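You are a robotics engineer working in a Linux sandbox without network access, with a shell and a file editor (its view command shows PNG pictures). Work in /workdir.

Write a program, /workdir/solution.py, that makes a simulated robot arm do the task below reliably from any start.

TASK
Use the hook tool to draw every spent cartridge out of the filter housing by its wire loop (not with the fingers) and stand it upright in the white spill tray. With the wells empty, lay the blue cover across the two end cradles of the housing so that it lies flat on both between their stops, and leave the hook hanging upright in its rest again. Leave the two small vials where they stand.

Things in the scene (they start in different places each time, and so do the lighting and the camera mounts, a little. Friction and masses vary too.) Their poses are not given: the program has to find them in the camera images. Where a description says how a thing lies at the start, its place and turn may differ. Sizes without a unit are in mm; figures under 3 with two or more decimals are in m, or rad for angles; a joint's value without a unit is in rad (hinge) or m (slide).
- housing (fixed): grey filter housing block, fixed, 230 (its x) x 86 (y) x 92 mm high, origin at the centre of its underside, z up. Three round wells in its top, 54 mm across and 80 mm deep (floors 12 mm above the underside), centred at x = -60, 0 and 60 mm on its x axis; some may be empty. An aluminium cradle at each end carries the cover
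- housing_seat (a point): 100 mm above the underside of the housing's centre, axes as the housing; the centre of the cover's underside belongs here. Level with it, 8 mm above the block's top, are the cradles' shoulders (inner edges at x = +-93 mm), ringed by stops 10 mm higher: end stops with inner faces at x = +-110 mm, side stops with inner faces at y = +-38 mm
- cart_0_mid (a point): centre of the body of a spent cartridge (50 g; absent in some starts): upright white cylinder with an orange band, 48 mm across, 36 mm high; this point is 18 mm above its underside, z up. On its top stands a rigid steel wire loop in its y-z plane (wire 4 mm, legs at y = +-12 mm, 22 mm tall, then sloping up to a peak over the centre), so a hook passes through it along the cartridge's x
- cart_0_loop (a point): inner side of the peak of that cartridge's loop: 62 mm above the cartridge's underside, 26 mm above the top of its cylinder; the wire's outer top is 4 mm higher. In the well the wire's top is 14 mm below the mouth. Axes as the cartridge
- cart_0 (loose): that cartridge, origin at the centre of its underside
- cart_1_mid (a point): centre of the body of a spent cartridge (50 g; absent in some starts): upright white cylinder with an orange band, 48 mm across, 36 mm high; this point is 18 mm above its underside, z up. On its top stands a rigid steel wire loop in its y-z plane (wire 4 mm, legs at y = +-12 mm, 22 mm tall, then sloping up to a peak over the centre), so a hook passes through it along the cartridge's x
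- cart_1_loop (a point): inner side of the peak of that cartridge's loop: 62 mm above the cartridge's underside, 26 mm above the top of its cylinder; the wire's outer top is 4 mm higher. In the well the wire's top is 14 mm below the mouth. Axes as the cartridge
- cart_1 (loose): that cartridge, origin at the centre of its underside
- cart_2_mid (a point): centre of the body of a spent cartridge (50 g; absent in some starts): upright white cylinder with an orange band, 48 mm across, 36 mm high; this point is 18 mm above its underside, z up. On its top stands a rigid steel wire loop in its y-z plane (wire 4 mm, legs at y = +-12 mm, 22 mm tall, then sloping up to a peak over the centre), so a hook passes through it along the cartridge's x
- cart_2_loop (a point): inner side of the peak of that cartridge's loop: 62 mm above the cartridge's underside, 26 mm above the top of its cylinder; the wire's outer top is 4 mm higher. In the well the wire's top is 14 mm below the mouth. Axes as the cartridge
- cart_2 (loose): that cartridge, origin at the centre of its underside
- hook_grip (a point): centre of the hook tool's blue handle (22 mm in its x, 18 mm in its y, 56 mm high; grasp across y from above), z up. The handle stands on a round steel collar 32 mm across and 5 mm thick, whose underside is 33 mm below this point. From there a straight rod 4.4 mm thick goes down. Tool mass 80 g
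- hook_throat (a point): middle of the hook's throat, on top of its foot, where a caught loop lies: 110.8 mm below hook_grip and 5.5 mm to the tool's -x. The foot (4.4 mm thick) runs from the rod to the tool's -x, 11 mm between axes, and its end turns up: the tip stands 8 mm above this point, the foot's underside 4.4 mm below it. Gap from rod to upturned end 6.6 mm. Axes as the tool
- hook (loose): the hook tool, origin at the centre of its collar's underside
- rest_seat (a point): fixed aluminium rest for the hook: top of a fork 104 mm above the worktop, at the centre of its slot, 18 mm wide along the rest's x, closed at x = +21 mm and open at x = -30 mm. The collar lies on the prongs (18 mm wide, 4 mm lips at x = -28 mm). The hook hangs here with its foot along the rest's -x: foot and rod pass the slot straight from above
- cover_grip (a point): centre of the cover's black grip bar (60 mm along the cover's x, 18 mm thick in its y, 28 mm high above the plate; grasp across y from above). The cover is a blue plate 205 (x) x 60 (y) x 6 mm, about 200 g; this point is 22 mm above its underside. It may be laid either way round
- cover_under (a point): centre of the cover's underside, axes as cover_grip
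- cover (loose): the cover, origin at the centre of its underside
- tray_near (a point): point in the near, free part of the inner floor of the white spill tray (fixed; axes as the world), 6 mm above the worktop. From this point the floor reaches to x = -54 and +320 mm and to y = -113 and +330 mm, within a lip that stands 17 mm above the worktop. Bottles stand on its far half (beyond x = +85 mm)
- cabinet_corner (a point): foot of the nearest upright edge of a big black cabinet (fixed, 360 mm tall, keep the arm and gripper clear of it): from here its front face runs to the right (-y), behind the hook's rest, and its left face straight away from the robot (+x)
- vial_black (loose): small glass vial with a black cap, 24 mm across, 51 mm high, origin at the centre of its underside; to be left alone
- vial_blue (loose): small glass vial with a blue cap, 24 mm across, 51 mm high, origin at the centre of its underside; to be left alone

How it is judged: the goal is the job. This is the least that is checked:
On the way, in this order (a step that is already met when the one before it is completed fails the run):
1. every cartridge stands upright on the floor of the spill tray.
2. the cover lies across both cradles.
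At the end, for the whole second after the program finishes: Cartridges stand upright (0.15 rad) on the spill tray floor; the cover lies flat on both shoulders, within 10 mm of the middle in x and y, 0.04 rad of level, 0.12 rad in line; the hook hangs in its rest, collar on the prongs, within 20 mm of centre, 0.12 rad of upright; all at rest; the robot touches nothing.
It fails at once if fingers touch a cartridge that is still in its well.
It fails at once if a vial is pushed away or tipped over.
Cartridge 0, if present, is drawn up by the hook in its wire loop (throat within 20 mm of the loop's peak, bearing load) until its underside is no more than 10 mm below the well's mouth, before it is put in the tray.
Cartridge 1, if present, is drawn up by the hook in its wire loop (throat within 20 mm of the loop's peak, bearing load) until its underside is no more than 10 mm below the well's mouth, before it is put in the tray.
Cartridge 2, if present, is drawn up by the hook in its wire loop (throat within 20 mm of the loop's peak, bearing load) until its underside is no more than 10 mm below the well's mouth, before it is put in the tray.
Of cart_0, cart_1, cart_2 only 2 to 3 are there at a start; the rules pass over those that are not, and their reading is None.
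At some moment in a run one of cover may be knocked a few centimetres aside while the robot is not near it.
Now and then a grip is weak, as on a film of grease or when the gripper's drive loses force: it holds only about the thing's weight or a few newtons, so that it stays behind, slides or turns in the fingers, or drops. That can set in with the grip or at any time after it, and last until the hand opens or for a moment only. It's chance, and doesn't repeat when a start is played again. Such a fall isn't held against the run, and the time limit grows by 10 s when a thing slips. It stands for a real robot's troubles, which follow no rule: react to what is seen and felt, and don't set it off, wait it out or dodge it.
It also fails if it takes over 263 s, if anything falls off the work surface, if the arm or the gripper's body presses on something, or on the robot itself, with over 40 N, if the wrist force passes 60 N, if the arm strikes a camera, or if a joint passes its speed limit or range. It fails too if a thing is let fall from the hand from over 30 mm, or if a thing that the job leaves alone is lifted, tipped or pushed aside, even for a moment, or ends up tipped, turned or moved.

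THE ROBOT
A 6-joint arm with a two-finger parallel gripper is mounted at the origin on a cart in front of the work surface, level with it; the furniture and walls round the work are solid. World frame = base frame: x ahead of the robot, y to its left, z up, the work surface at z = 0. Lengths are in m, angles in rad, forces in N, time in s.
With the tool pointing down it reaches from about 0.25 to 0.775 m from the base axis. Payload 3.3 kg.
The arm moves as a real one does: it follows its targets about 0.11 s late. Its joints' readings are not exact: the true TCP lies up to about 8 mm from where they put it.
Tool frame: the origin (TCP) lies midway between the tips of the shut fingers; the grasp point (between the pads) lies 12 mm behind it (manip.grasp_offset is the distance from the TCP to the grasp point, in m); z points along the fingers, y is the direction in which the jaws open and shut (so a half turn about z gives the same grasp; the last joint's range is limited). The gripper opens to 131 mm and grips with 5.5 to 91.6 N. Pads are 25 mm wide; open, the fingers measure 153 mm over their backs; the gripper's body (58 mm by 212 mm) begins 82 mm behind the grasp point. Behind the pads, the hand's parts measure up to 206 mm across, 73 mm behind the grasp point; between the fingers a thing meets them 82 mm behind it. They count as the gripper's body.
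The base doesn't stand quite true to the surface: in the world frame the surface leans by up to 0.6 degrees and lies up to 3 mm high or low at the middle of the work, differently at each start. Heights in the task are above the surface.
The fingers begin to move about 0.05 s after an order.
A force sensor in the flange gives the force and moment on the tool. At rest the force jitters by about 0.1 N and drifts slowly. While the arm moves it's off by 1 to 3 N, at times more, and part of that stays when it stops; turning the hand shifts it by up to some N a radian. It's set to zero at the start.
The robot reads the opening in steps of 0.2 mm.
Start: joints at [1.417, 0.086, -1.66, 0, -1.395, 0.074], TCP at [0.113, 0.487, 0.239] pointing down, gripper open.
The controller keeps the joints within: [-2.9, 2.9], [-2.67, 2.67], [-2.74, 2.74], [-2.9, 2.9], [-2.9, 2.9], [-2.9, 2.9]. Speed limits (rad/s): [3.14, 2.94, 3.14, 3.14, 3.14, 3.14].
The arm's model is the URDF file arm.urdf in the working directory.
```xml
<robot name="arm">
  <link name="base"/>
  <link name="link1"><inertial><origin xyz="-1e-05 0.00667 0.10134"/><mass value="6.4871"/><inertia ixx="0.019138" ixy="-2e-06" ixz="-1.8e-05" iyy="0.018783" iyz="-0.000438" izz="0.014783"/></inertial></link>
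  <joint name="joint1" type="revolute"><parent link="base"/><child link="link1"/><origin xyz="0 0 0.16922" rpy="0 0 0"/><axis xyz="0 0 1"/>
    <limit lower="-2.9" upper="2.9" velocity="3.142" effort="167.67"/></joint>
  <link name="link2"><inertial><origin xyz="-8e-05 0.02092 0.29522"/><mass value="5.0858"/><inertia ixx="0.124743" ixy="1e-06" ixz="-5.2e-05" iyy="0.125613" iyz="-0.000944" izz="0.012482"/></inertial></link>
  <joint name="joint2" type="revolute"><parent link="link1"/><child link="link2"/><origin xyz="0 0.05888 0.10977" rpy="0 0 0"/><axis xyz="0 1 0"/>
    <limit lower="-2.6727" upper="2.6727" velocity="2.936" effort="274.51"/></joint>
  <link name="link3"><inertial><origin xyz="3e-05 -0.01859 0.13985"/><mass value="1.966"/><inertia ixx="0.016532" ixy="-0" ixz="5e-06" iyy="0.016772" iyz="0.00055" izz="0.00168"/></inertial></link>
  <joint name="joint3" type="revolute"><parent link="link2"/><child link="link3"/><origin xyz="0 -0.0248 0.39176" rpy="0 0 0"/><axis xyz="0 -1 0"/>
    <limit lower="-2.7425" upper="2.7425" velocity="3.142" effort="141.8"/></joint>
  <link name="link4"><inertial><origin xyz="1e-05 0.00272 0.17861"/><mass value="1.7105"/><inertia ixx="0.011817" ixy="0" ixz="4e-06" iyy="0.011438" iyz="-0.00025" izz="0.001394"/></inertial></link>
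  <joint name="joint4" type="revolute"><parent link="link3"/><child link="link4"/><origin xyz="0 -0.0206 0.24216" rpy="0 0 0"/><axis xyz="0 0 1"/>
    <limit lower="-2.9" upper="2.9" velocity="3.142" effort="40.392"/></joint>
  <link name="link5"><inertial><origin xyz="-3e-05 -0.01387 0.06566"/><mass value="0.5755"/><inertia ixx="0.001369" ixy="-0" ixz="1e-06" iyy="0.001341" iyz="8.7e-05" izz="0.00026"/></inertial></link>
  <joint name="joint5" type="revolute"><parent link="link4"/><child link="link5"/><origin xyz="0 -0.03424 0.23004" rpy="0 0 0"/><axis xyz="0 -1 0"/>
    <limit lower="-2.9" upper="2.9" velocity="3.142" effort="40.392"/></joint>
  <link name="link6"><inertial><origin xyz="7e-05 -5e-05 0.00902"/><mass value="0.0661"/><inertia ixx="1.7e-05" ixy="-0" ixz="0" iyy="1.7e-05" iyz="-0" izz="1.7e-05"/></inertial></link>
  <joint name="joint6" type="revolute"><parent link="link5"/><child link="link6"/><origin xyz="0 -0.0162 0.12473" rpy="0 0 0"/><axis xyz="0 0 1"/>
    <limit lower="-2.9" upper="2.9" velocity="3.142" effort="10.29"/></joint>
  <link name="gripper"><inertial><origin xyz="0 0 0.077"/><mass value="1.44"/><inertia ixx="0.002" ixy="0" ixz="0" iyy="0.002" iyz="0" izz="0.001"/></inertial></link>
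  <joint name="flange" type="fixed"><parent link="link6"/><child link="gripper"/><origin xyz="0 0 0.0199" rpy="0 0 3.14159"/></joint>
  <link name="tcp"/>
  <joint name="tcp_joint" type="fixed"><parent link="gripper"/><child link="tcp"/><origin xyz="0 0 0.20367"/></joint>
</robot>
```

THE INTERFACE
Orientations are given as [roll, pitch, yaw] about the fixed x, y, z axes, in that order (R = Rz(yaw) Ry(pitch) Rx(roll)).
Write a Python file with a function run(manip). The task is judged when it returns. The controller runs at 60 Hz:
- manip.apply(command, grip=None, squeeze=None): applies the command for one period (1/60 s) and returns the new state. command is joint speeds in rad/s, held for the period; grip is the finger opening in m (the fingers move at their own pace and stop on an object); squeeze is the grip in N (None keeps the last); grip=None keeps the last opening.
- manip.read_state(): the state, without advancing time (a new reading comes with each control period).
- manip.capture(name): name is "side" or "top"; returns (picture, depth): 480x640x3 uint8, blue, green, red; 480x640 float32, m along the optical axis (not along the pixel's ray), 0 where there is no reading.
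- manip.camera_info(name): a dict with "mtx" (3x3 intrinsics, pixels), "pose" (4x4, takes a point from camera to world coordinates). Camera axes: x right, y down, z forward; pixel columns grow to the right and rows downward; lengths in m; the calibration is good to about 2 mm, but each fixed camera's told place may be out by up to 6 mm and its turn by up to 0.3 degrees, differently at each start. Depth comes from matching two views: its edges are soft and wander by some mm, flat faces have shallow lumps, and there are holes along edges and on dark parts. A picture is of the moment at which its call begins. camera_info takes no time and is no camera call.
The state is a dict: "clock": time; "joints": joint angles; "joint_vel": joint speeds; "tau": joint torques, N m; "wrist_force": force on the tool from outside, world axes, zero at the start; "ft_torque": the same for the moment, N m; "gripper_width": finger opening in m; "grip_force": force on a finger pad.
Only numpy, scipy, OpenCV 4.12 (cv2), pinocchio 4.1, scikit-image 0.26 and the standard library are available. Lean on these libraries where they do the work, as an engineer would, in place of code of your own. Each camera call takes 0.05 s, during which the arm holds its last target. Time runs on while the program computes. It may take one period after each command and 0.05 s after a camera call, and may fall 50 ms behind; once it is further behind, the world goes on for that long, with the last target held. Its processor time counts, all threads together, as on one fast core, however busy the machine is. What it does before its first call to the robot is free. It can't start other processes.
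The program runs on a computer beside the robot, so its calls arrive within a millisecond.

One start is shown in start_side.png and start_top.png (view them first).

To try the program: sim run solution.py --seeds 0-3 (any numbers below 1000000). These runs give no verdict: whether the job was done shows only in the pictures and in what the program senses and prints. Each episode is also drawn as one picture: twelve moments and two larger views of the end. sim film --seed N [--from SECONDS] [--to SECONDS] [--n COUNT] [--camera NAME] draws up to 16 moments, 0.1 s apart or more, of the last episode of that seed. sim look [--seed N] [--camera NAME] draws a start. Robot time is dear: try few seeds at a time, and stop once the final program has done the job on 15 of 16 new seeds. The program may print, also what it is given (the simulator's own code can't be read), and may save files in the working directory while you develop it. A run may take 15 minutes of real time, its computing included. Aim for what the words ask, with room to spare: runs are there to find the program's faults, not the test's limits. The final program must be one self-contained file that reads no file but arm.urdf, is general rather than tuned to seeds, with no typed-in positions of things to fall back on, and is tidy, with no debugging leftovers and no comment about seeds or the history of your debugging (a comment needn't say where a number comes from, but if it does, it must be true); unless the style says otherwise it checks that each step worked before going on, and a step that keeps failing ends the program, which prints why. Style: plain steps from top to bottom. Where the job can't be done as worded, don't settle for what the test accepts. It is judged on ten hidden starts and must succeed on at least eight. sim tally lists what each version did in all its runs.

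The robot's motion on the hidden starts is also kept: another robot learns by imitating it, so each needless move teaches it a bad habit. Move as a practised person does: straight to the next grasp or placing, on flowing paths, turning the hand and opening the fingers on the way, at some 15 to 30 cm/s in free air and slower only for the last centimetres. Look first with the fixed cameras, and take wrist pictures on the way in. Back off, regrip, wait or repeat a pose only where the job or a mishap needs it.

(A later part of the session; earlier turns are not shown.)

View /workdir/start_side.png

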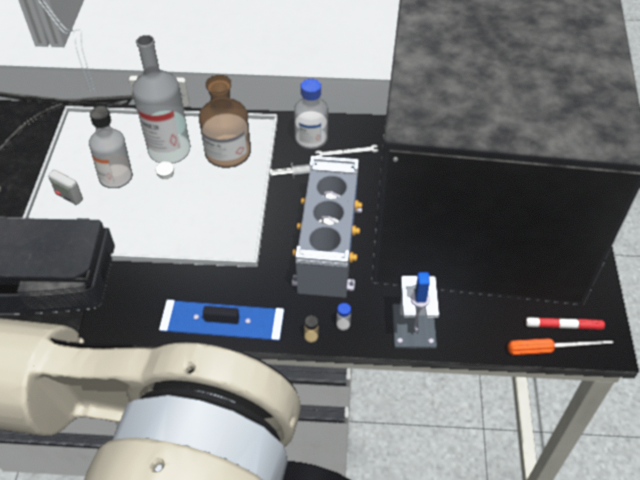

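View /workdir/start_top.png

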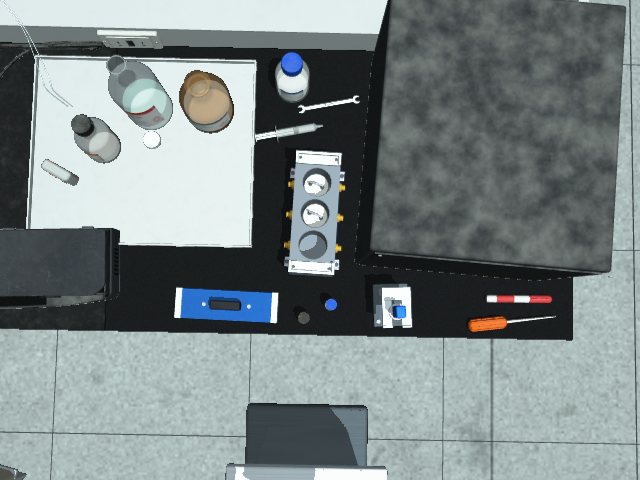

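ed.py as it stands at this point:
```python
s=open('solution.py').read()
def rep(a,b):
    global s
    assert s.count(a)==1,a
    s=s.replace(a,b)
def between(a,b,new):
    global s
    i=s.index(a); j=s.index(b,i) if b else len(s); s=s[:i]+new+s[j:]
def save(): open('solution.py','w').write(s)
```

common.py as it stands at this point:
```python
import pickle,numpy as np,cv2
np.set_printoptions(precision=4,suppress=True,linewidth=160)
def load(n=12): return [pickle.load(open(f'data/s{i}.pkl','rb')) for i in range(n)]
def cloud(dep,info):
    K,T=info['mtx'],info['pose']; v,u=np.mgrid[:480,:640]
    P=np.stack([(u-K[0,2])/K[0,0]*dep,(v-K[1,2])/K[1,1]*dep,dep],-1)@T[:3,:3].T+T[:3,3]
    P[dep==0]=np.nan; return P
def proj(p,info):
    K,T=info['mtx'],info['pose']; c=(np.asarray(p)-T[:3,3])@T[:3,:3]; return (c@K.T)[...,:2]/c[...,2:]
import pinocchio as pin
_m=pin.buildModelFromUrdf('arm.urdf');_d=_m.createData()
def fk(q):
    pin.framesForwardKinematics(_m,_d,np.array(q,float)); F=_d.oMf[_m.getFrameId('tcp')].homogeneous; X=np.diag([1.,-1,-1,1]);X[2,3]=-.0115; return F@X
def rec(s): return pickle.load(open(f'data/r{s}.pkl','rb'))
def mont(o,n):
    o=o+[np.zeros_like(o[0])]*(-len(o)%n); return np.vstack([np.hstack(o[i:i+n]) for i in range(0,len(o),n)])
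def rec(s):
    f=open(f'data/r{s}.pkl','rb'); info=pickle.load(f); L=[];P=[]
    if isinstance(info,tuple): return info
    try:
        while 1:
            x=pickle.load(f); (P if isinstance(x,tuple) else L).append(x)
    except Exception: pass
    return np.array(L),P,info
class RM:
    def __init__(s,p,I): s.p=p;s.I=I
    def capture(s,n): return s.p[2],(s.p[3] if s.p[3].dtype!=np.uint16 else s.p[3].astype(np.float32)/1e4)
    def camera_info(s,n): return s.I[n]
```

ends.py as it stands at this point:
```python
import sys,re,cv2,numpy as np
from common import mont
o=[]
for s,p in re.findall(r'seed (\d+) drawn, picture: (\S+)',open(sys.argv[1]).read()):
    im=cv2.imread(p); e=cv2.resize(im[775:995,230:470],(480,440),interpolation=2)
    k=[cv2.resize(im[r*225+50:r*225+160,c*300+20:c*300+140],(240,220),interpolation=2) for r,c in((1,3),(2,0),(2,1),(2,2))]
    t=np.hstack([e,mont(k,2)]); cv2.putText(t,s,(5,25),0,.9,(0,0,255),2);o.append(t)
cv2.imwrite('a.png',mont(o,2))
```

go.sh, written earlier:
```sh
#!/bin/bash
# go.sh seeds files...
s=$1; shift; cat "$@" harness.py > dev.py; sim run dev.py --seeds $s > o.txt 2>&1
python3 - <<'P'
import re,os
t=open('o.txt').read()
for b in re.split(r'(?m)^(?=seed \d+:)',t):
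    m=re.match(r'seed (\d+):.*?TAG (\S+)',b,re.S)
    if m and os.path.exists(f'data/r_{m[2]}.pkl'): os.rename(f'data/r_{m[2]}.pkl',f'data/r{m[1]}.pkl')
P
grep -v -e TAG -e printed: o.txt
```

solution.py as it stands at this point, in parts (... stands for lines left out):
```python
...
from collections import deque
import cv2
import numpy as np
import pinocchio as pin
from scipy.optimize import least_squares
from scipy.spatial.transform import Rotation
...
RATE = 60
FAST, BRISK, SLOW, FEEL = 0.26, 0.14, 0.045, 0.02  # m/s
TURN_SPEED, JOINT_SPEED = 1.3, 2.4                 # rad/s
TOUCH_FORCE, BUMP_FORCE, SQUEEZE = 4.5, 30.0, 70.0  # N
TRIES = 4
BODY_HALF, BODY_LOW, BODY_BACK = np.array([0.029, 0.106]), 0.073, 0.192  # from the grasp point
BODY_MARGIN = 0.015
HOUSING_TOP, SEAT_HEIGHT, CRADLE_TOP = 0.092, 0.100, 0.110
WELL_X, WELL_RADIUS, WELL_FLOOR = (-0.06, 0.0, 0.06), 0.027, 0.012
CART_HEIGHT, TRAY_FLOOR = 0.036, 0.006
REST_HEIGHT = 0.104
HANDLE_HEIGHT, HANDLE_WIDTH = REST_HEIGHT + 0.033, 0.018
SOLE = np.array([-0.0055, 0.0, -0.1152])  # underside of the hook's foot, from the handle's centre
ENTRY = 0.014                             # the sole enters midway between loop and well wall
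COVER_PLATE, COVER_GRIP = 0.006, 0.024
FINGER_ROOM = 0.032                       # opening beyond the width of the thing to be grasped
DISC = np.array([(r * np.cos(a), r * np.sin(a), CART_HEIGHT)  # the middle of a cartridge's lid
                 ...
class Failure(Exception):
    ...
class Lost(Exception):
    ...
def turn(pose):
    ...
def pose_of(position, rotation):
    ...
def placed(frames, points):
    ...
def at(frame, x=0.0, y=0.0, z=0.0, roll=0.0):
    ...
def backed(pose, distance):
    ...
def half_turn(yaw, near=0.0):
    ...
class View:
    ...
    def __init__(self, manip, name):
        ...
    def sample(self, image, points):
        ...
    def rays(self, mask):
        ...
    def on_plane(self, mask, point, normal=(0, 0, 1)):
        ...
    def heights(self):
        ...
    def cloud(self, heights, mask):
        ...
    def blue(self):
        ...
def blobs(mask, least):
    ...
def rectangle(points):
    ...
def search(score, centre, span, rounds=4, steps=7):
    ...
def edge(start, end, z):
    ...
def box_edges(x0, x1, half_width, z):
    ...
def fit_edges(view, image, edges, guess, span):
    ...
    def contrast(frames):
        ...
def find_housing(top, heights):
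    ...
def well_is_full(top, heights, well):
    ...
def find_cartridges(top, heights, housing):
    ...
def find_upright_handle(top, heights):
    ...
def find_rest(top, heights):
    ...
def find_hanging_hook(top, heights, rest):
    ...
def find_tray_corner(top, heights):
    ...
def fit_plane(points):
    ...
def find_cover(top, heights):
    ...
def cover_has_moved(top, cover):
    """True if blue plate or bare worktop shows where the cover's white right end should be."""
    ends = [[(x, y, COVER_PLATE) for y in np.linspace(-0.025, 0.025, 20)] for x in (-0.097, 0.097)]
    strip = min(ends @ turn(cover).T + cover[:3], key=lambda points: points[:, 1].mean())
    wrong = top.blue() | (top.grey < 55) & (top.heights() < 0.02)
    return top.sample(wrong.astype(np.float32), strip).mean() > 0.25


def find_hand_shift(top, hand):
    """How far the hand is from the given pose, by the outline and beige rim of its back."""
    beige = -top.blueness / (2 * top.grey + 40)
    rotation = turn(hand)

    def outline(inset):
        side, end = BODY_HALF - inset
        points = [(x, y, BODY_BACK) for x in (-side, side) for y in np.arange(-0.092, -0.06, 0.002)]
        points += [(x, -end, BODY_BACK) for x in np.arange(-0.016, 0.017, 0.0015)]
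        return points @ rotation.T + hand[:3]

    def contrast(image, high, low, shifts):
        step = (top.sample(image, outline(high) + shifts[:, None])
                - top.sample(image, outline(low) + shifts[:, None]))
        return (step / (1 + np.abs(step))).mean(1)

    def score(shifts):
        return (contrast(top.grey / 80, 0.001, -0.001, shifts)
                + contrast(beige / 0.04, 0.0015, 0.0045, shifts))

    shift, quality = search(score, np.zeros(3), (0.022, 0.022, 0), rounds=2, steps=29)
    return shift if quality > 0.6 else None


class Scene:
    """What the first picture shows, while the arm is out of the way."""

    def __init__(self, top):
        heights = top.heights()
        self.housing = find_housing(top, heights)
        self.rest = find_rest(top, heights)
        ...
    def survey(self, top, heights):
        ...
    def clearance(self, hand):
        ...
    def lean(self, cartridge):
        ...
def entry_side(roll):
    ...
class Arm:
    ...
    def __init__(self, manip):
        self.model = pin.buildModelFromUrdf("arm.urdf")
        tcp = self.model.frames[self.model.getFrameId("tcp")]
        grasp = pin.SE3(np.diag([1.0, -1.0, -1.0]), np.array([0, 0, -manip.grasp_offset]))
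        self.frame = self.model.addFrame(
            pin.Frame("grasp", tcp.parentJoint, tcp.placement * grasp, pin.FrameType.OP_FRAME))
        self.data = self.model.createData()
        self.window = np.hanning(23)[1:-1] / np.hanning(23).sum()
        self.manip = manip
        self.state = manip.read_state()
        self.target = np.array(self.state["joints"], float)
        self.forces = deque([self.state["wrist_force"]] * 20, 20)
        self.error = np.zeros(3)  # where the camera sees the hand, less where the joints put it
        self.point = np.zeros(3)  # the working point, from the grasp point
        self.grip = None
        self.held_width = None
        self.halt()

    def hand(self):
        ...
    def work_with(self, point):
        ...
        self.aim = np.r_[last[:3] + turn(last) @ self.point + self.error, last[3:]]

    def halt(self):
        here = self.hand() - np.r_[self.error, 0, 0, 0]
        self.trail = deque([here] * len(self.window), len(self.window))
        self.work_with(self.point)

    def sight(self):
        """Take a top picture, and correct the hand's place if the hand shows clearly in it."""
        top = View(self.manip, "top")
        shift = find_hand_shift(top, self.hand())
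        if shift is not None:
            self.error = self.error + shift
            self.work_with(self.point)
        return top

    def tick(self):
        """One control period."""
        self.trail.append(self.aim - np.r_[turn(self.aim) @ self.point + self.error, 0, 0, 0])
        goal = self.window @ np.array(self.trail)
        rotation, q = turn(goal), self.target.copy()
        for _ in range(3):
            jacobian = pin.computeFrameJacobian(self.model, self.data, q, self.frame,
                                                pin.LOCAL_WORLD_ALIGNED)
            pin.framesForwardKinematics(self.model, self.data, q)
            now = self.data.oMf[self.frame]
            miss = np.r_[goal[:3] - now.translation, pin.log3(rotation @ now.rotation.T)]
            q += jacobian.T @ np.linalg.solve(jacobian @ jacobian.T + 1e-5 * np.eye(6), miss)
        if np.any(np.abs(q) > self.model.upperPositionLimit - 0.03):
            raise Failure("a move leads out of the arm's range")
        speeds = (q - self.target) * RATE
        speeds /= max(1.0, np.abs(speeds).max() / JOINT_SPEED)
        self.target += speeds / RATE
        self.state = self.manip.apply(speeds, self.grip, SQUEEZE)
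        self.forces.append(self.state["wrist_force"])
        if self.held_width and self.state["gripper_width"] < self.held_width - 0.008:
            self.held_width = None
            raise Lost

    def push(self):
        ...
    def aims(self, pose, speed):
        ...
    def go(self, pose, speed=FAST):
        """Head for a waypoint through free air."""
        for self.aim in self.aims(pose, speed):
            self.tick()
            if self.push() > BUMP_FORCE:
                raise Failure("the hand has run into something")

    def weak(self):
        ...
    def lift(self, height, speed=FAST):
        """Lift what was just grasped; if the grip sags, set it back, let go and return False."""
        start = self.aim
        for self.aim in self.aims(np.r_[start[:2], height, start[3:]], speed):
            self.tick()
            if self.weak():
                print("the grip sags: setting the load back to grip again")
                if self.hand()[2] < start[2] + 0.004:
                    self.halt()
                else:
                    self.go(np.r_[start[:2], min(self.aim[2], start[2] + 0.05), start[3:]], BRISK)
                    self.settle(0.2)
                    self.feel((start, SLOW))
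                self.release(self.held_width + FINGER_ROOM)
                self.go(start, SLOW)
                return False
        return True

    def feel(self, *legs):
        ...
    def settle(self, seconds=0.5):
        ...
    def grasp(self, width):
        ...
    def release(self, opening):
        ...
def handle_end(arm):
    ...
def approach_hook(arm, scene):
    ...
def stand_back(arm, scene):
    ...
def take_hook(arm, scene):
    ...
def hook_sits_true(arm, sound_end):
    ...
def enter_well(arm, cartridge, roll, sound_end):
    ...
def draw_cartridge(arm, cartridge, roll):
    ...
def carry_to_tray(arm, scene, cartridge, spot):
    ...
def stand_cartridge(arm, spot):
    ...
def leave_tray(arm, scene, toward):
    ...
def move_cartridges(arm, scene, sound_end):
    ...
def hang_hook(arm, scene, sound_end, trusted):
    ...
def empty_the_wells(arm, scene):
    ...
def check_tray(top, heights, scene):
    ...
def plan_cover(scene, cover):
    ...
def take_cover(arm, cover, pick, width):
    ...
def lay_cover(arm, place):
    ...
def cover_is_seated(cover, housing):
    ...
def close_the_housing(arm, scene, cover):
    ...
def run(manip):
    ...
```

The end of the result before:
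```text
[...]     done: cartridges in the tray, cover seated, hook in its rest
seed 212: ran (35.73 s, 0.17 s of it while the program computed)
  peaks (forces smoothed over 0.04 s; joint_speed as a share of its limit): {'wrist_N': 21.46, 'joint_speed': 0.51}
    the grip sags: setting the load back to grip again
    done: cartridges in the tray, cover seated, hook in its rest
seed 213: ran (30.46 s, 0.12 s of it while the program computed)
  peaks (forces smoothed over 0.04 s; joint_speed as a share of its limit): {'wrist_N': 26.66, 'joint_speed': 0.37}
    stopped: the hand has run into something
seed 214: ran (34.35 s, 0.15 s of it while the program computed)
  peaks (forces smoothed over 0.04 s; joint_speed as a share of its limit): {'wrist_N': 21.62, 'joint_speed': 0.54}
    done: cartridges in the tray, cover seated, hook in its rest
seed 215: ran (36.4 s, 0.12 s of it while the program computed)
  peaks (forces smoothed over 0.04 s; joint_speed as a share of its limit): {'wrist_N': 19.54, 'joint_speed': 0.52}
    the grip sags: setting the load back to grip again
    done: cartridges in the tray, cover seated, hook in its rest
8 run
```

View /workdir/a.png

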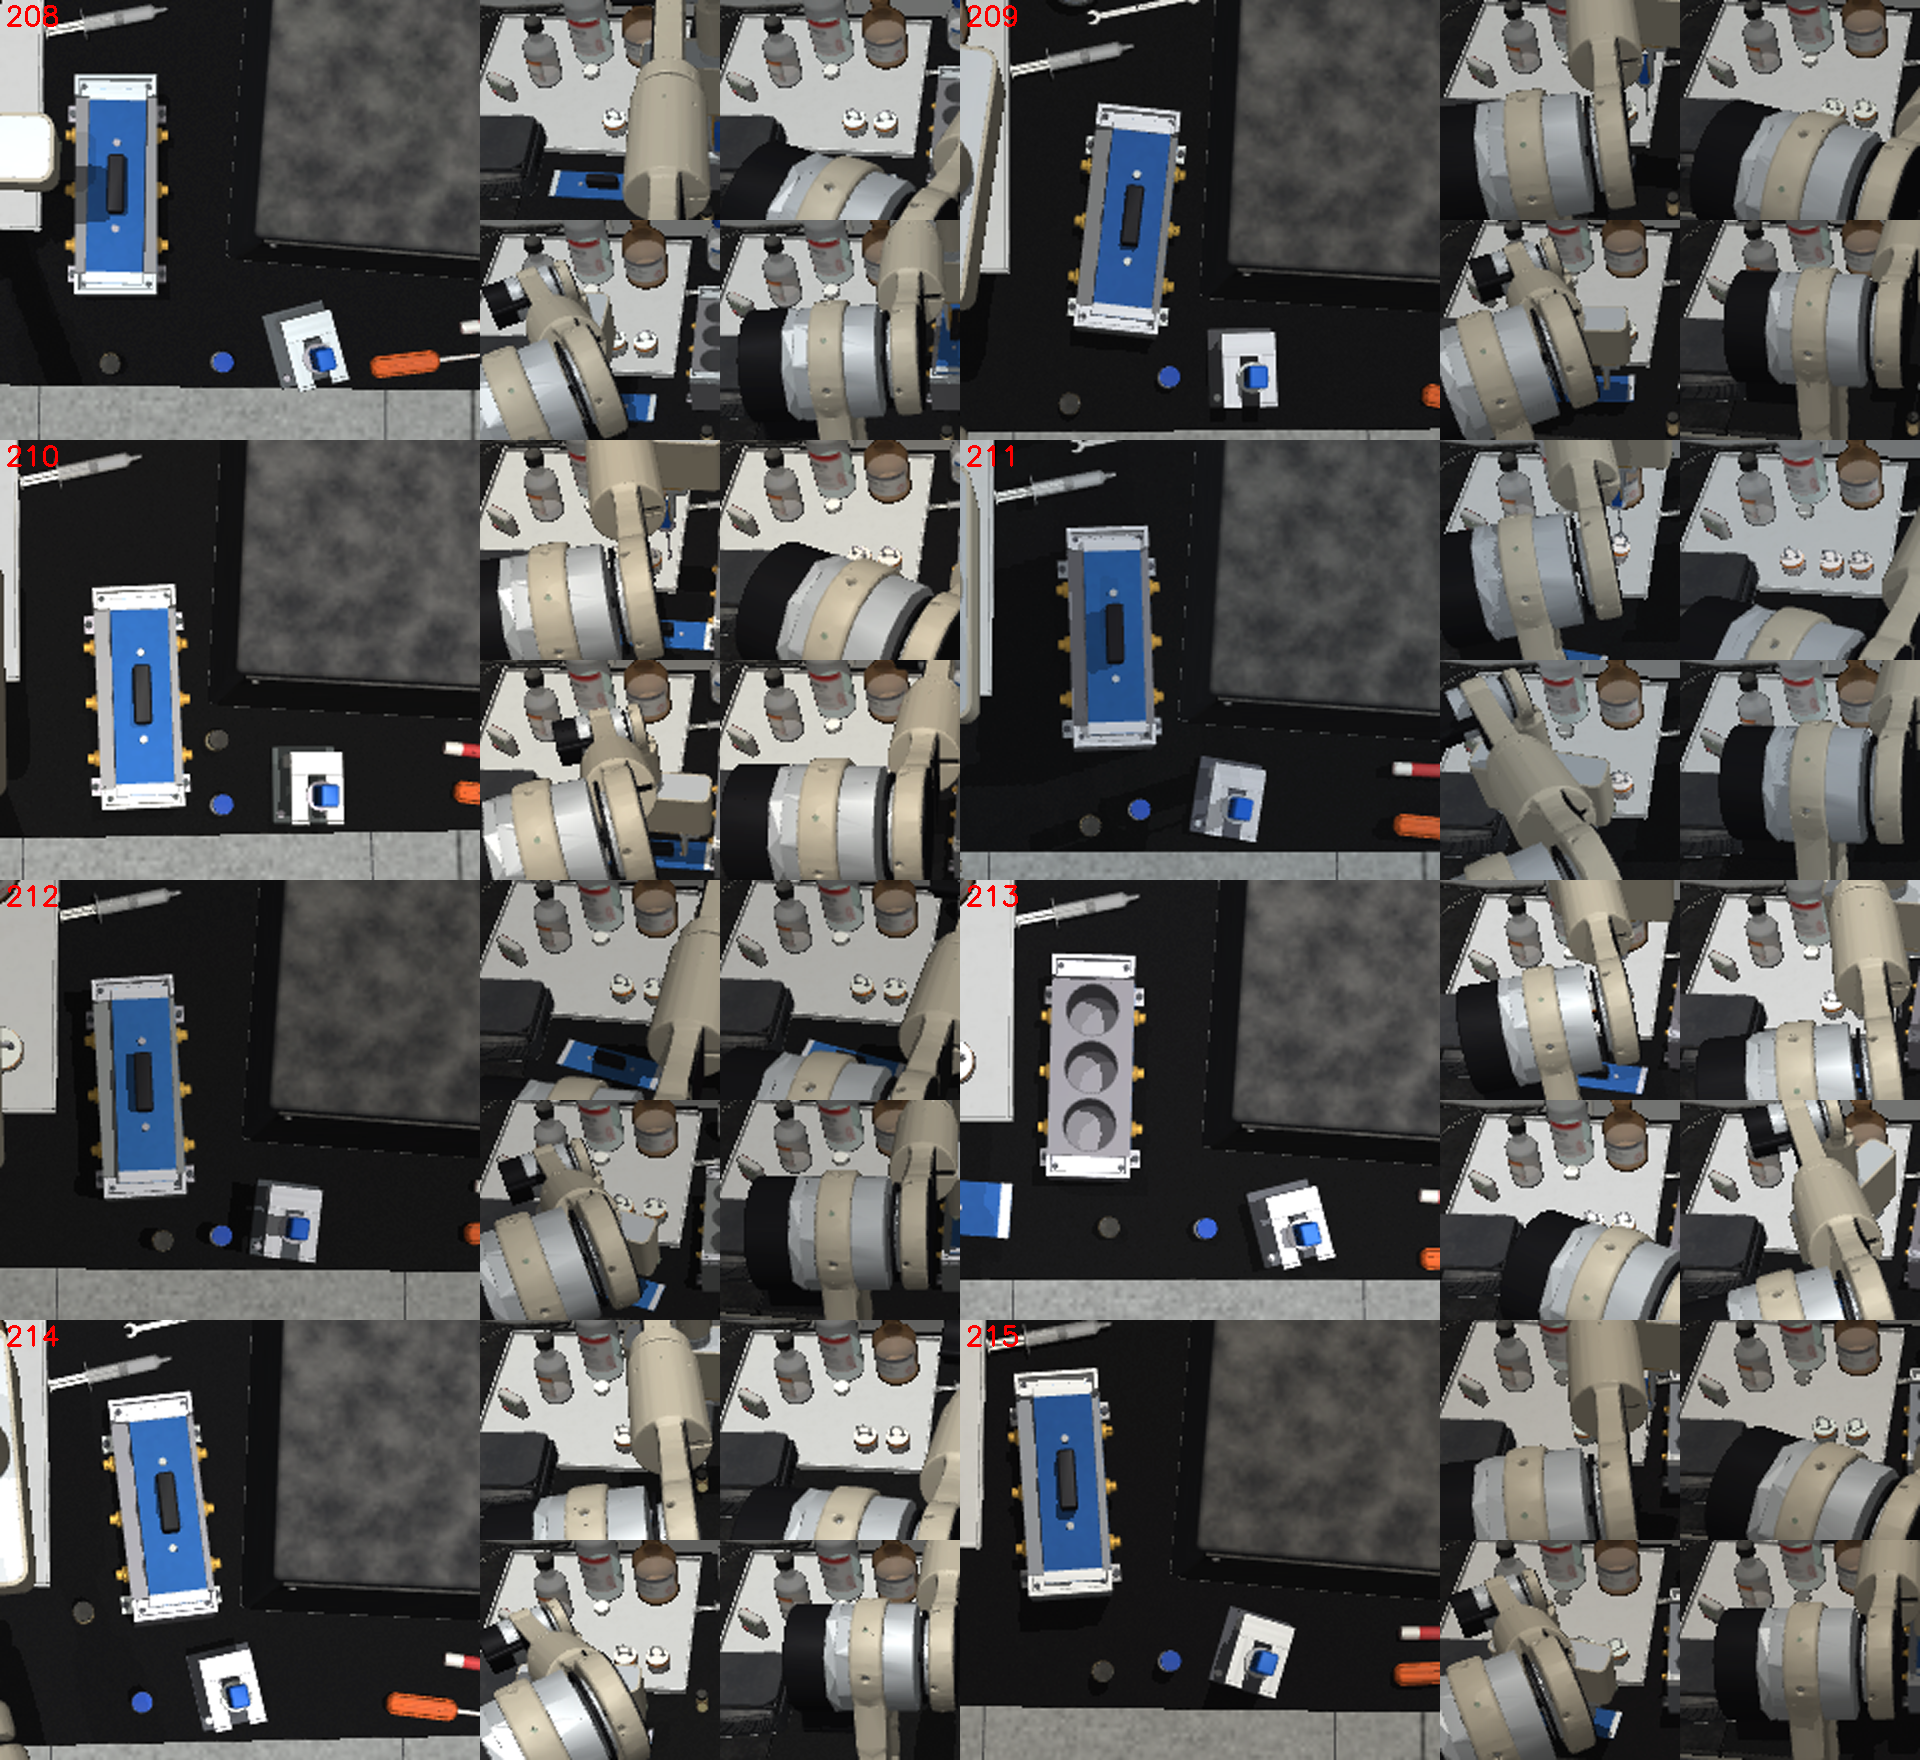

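```bash
cd /workdir; sim film --seed 213 --from 27.0 --to 30.45 --n 16 --camera top | tee o2.txt; cp $(awk '{print $2}' o2.txt) b.png; cp $(grep '213 drawn' b3.txt | awk '{print $5}') c.png
```

View /workdir/b.png

View /workdir/c.png

```text
picture: /workdir/pics/part_3_213.png
```

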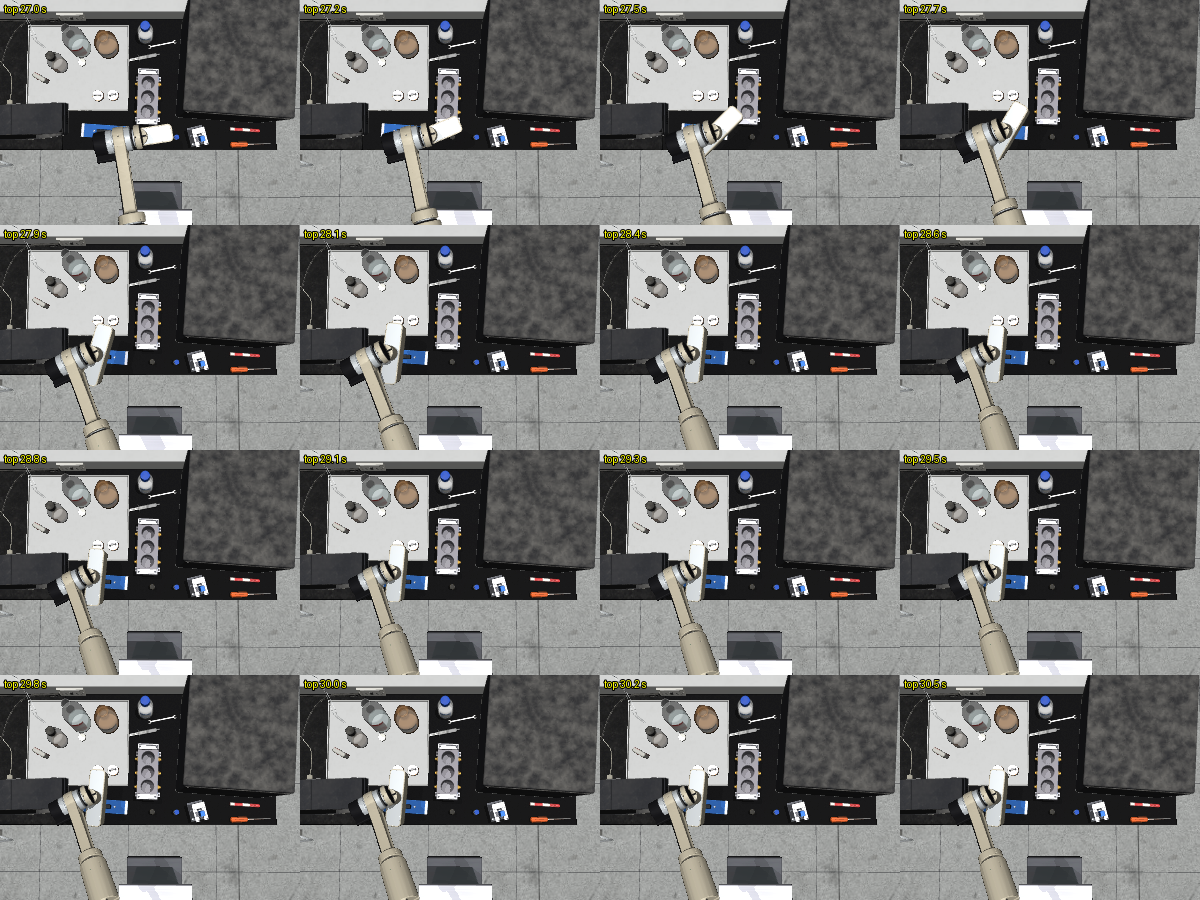

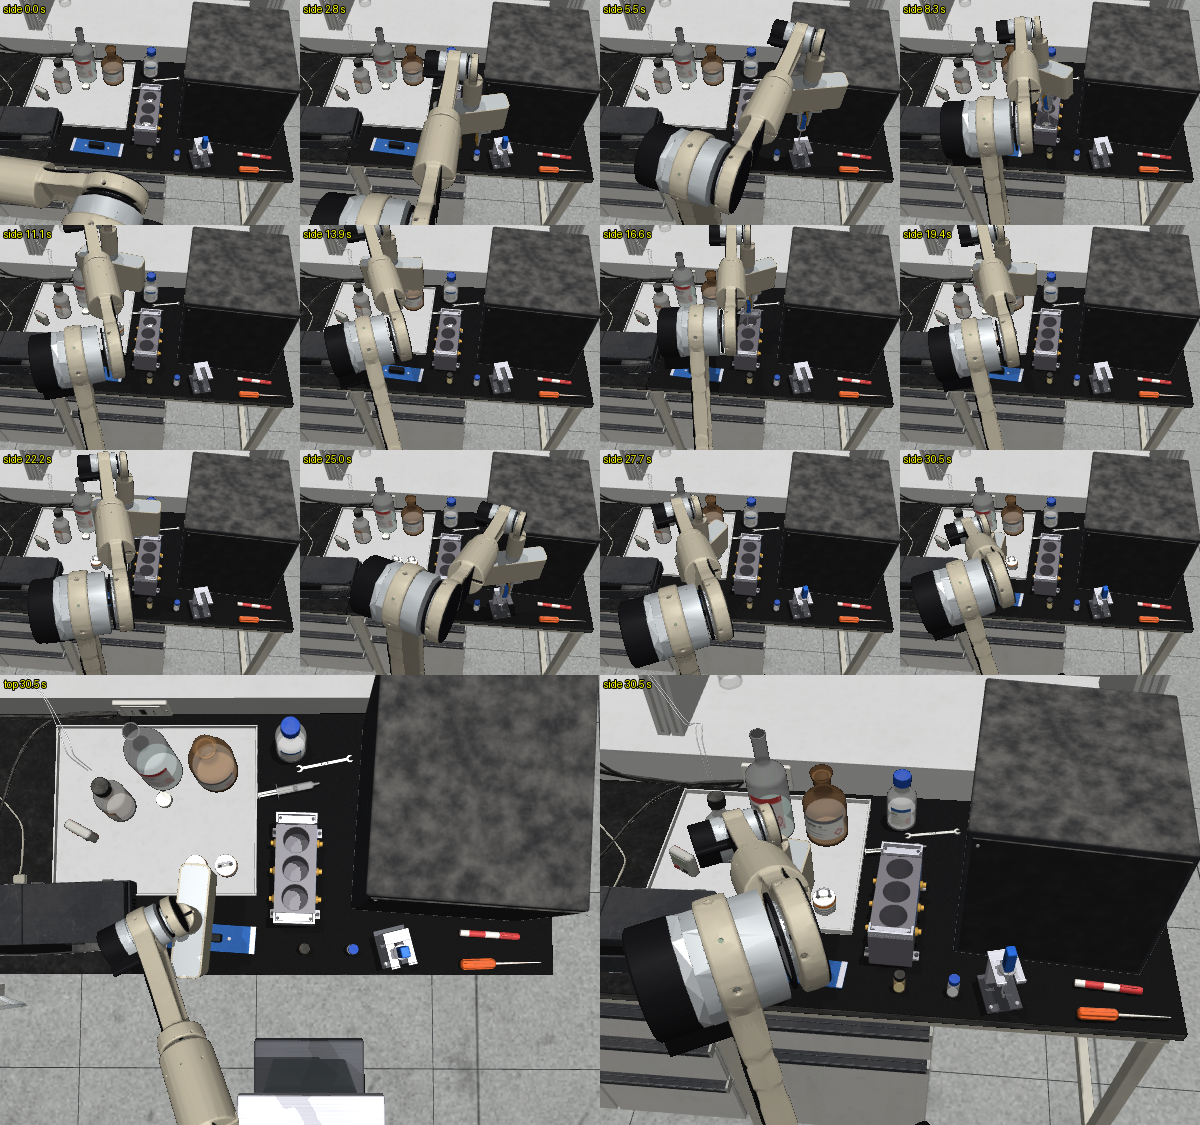

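```bash
cd /workdir; cp solution.py prev.py; python3 - <<'E'
from ed import *
rep("        self.held_width = None\n        self.halt()","        self.held_width = None\n        self.touched_at = -np.inf\n        self.halt()")
rep('''        """Head for a waypoint through free air."""''','''        """Head for a waypoint. A hard push is a collision, unless a touch is still dying away."""''')
rep("if self.push() > BUMP_FORCE:",'if self.push() > BUMP_FORCE and self.state["clock"] > self.touched_at + 1:')
rep('''                    self.halt()
                    return True''','''                    self.touched_at = self.state["clock"]
                    self.halt()
                    return True''')
save()
E
diff prev.py solution.py; ./go.sh 213 solution.py trace.py; python3 - <<'E'
from common import *
L,P,I=rec(213)
for r in L[(L[:,0]>29.2)&(L[:,0]<30.6)][::3]: print('%.2f'%r[0],fk(r[1:7])[:3,3].round(4),r[7:10].round(1),r[13:].round(4))
E
python3 ends.py o.txt
```

View /workdir/a.png

```text
393a394
>         self.touched_at = -np.inf
456c457
<         """Head for a waypoint through free air."""
---
>         """Head for a waypoint. A hard push is a collision, unless a touch is still dying away."""
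459c460
<             if self.push() > BUMP_FORCE:
---
>             if self.push() > BUMP_FORCE and self.state["clock"] > self.touched_at + 1:
489a491
>                     self.touched_at = self.state["clock"]
seed 213: ran (47.24 s, 0.11 s of it while the program computed)
  peaks (forces smoothed over 0.04 s; joint_speed as a share of its limit): {'wrist_N': 48.91, 'joint_speed': 0.5}
    HOOK[0.2 0.3] S(-3,-3) S(-1,-2) E-35 S(1,1) E-26 [8.7s hit z49.1 r-0.09 n2.0] [12.8s hit z43.8 r0.00 n2.2] S(0,-2) E-34 [16.6s hit z49.8 r-0.00 n2.1] [20.5s hit z43.6 r0.00 n1.4] S(-2,1) E-33 [25.2s hit z22.5 r-0.00 n1.5] 
     PICK[0.49 0.23 0.02 1.51 0.   0.  ] w0.018 S(-24,4) [29.1s hit z45.4 r-0.00 n1.0] the cover has moved away or slipped from the fingers
    SEAT[-146.2  188.4],1.528 the cover is not seated: taking it again
    
     PICK[0.49 0.23 0.02 1.51 0.   0.  ] w0.018 S:None [33.9s hit z45.4 r-0.00 n1.0] the cover has moved away or slipped from the fingers
    SEAT[-145.9  188.6],1.527 the cover is not seated: taking it again
    
     PICK[0.49 0.23 0.02 1.51 0.   0.  ] w0.018 S:None [38.6s hit z45.4 r-0.00 n1.0] the cover has moved away or slipped from the fingers
    SEAT[-145.6  188.7],1.528 the cover is not seated: taking it again
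    
     PICK[0.49 0.23 0.02 1.51 0.   0.  ] w0.018 S:None [43.3s hit z45.4 r-0.00 n0.9] the cover has moved away or slipped from the fingers
    SEAT[-145.3  188.7],1.526 the cover is not seated: taking it again
    
     PICK[0.49 0.23 0.02 1.5  0.   0.  ] w0.018 stopped: the cover could not be seated
seed 213 drawn, picture: /workdir/pics/film_59_213.png
1 run
29.21 [0.5145 0.2283 0.0455] [-1.5 -1.2  7.5] [0.0501 3.924 ]
29.26 [0.5145 0.2283 0.0455] [-1.6 -0.8  7.5] [0.0501 3.7505]
29.31 [0.5145 0.2283 0.0455] [-1.6 -0.8  7.4] [0.0501 3.7906]
29.36 [0.5145 0.2283 0.0455] [-1.8 -1.   7.5] [0.0501 3.7893]
29.41 [0.5145 0.2283 0.0456] [-1.7 -1.   4.1] [0.0501 2.1552]
29.46 [0.5146 0.2284 0.0458] [-0.6 -0.5 -0.4] [0.0501 0.    ]
29.51 [0.5142 0.2282 0.0463] [-0.7 -0.4 -0.5] [0.0501 0.    ]
29.56 [0.5135 0.2278 0.0474] [-0.6 -0.7 -0.9] [0.0501 0.    ]
29.61 [0.5126 0.2273 0.0497] [-0.9 -1.2 -1.6] [0.0501 0.    ]
29.66 [0.5118 0.2269 0.0545] [-1.1 -0.8 -2.8] [0.0501 0.    ]
29.71 [0.5114 0.2267 0.0626] [-0.9 -0.2 -2.6] [0.0501 0.    ]
29.76 [0.5117 0.2268 0.0736] [-0.8 -0.6 -1. ] [0.0501 0.    ]
29.81 [0.5123 0.2271 0.0864] [-0.4 -0.8 -0.5] [0.0501 0.    ]
29.86 [0.5129 0.2275 0.1   ] [-0.5 -1.   0.5] [0.0501 0.    ]
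29.91 [0.5133 0.2277 0.1138] [ 0.1 -0.5 -0.1] [0.0501 0.    ]
29.96 [0.5135 0.2278 0.1273] [-0.6 -1.3  0.5] [0.0501 0.    ]
30.01 [0.5136 0.2278 0.1406] [-0.  -1.1 -0.2] [0.0501 0.    ]
30.06 [0.5136 0.2278 0.1538] [-0.3 -1.7  0. ] [0.0501 0.    ]
30.11 [0.5136 0.2278 0.1668] [ 0.3 -1.2 -0.3] [0.0501 0.    ]
30.16 [0.5135 0.2278 0.1794] [-0.3 -0.6  0.4] [0.0501 0.    ]
30.21 [0.5132 0.2278 0.1905] [ 0.4 -1.2  1.3] [0.0501 0.    ]
30.26 [0.5117 0.2286 0.1992] [ 0.7 -1.9  1.7] [0.0501 0.    ]
30.31 [0.5087 0.2304 0.205 ] [ 0.5 -1.4  0.6] [0.0501 0.    ]
30.36 [0.505  0.2333 0.209 ] [ 0.8 -0.1  1.9] [0.0501 0.    ]
30.41 [0.4996 0.2364 0.2106] [0.8 0.3 1.8] [0.0501 0.    ]
30.46 [0.4929 0.2391 0.2107] [0.3 0.2 0.3] [0.0501 0.    ]
30.51 [0.4857 0.2418 0.2104] [0.4 0.3 0.1] [0.0501 0.    ]
30.56 [0.4786 0.2445 0.2101] [ 0.1 -0.1 -0.4] [0.0501 0.    ]
```

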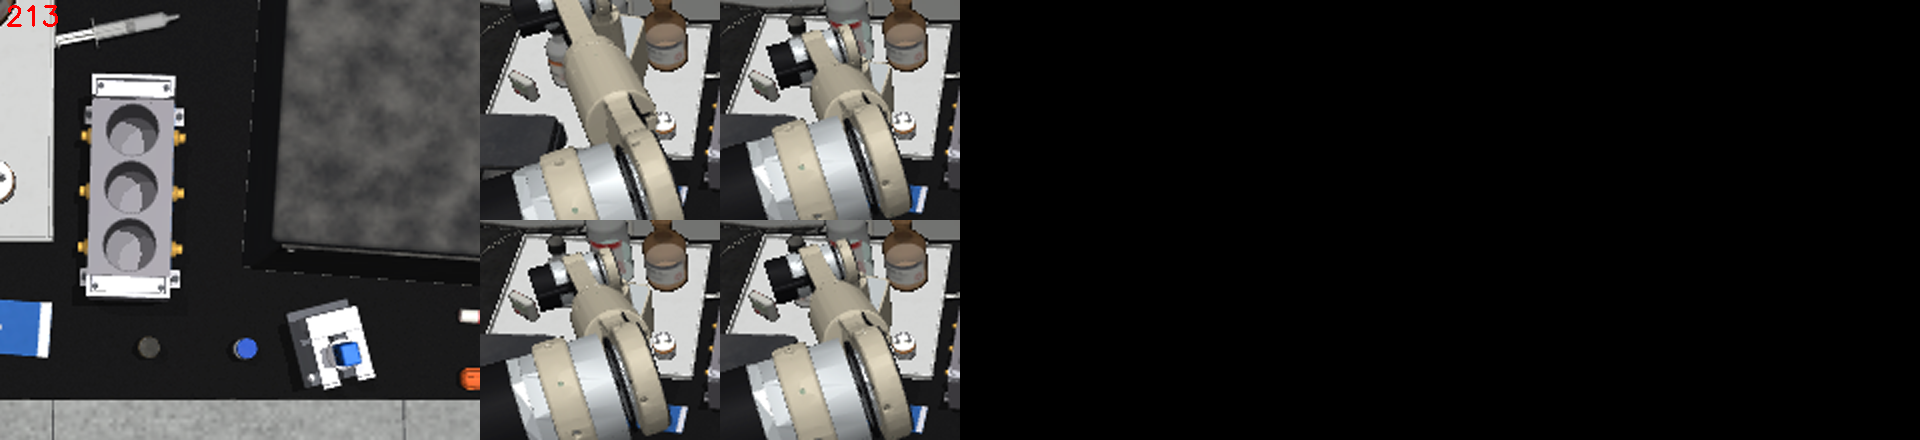

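```bash
cd /workdir; python3 - <<'E'
from common import *
o=[]
for sd in (213,0,3):
    L,P,I=rec(sd)
    for p in P:
        F=fk(p[1]['joints'])
        if p[0]=='top' and F[1,3]>.12 and F[2,3]<.15:
            im=cv2.resize(p[2][160:340,90:250],None,fx=4,fy=4,interpolation=0)
            for x in(-.029,.029):
                for y in(-.106,-.092,-.06,.06,.106): cv2.circle(im,tuple(map(int,(proj((F@[x,y,.192,1])[:3],I['top'])-[89.5,159.5])*4)),2,(0,0,255),-1)
            o.append(im);break
cv2.imwrite('a.png',np.hstack(o))
E
```

View /workdir/a.png

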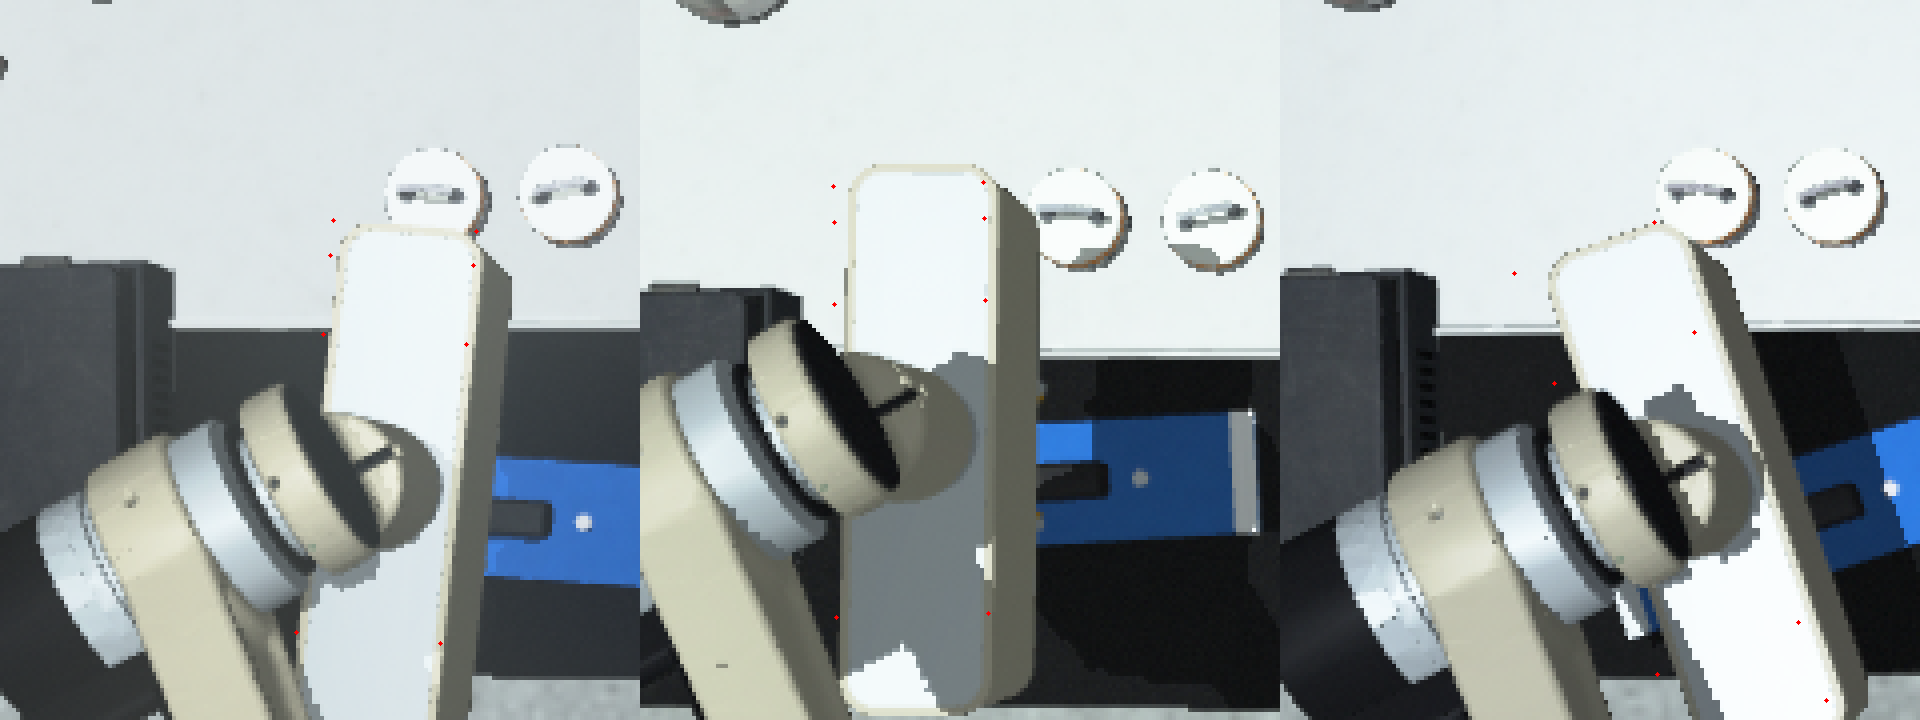

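```bash
cd /workdir; python3 - <<'E'
from ed import *
between("def find_hand_shift","class Scene",'''def find_hand_shift(top, hand, reach):
    """How far the hand is from the given pose, by the outline and beige rim of its back.

    None unless both the sides and the end of the back show, no further off than reach.
    """
    grey, beige = top.grey / 80, -top.blueness / (0.08 * top.grey + 1.6)
    rotation = turn(hand)

    def sides(inset):
        x = BODY_HALF[0] - inset
        return [(side * x, y, BODY_BACK) for side in (-1, 1) for y in np.arange(-0.092, -0.06, 0.002)]

    def end(inset):
        return [(x, inset - BODY_HALF[1], BODY_BACK) for x in np.arange(-0.016, 0.017, 0.0015)]

    def contrast(part, shifts):
        total = 0
        for image, insets in ((grey, (0.001, -0.001)), (beige, (0.0015, 0.0045))):
            high, low = [top.sample(image, part(inset) @ rotation.T + hand[:3] + shifts[:, None])
                         for inset in insets]
            total = total + ((high - low) / (1 + np.abs(high - low))).mean(1)
        return np.maximum(total, 0)

    shift, quality = search(lambda shifts: np.sqrt(contrast(sides, shifts) * contrast(end, shifts)),
                            np.zeros(3), (reach, reach, 0), rounds=2, steps=29)
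    return shift if quality > 0.45 and np.abs(shift).max() < reach else None


''')
rep('''        return [(side * x, y, BODY_BACK) for side in (-1, 1) for y in np.arange(-0.092, -0.06, 0.002)]''','''        return [(s * x, y, BODY_BACK) for s in (-1, 1) for y in np.arange(-0.092, -0.06, 0.002)]''')
rep("def sight(self):","def sight(self):")
rep('''        shift = find_hand_shift(top, self.hand())
''','''        shift = find_hand_shift(top, self.hand(), 0.011 if self.error.any() else 0.024)
''')
save()
E
python3 - <<'E'
from common import *
import solution as N, prev as O
from solution import *
Q=[]; _s=N.search
def sr(*a,**k):
    r=_s(*a,**k); Q.append(r[1]); return r
N.search=sr
for sd in list(range(15))+[213]:
    L,P,I=rec(sd); T=[p for p in P if p[0]=='top'][1:]; R=[];Q.clear()
    for p in T:
        F=fk(p[1]['joints']); h=pose_of(F[:3,3],F[:3,:3]); top=View(RM(p,I),'top')
        a=N.find_hand_shift(top,h,.024); b=O.find_hand_shift(top,h)
        if a is not None: R.append(a)
        if a is None or b is None or abs(a-b).max()>.001: print('   ',round(p[1]['clock'],1),h[:4].round(2),a,b,round(Q[-1],2))
    print(sd,len(T),'min q %.2f'%min(Q),'range',np.ptp(R,axis=0)[:2]*1e3)
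E
```

```text
0 11 min q 0.59 range [6.2694 3.4286]
1 10 min q 0.86 range [4.0163 5.1429]
2 13 min q 0.76 range [5.2898 4.0163]
3 11 min q 0.73 range [4.702  3.4286]
4 10 min q 0.75 range [4.849  5.2898]
5 10 min q 0.83 range [5.4367 4.751 ]
6 6 min q 0.81 range [1.7143 1.8612]
7 10 min q 0.88 range [1.7143 2.8408]
8 8 min q 0.94 range [3.9673 4.702 ]
9 13 min q 0.76 range [6.8571 6.1224]
10 13 min q 0.86 range [4.5551 4.849 ]
11 13 min q 1.00 range [3.5755 5.6816]
12 13 min q 0.61 range [7.249  4.9959]
13 16 min q 0.66 range [6.0245 4.0163]
14 21 min q 0.76 range [3.5755 3.2816]
213 16 min q 0.57 range [3.4286 3.5755]
```

```bash
cd /workdir; sed -i 's/0.011 if self.error.any()/0.013 if self.error.any()/' solution.py; python3 - <<'E'
from common import *
import solution as N, prev as O
from solution import *
rng=np.random.default_rng(0); bad=[0,0,0];n=0
for sd in list(range(15))+[213]:
    L,P,I=rec(sd)
    for p in [p for p in P if p[0]=='top'][1:]:
        F=fk(p[1]['joints']); h=pose_of(F[:3,3],F[:3,:3]); top=View(RM(p,I),'top'); h[:3]+=N.find_hand_shift(top,h,.024)
        for k in range(3):
            d=np.r_[rng.uniform(-.009,.009,2),0]; g=h.copy(); g[:3]-=d; n+=1
            for i,r in enumerate((O.find_hand_shift(top,g),N.find_hand_shift(top,g,.024),N.find_hand_shift(top,g,.013))):
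                if r is None or abs(r-d).max()>.002: bad[i]+=1; print(i,sd,round(p[1]['clock'],1),r if r is None else r-d)
print(n,'bad old/new wide/new narrow',bad)
E
awk 'length>100' solution.py
```

```text
582 bad old/new wide/new narrow [0, 0, 0]
```

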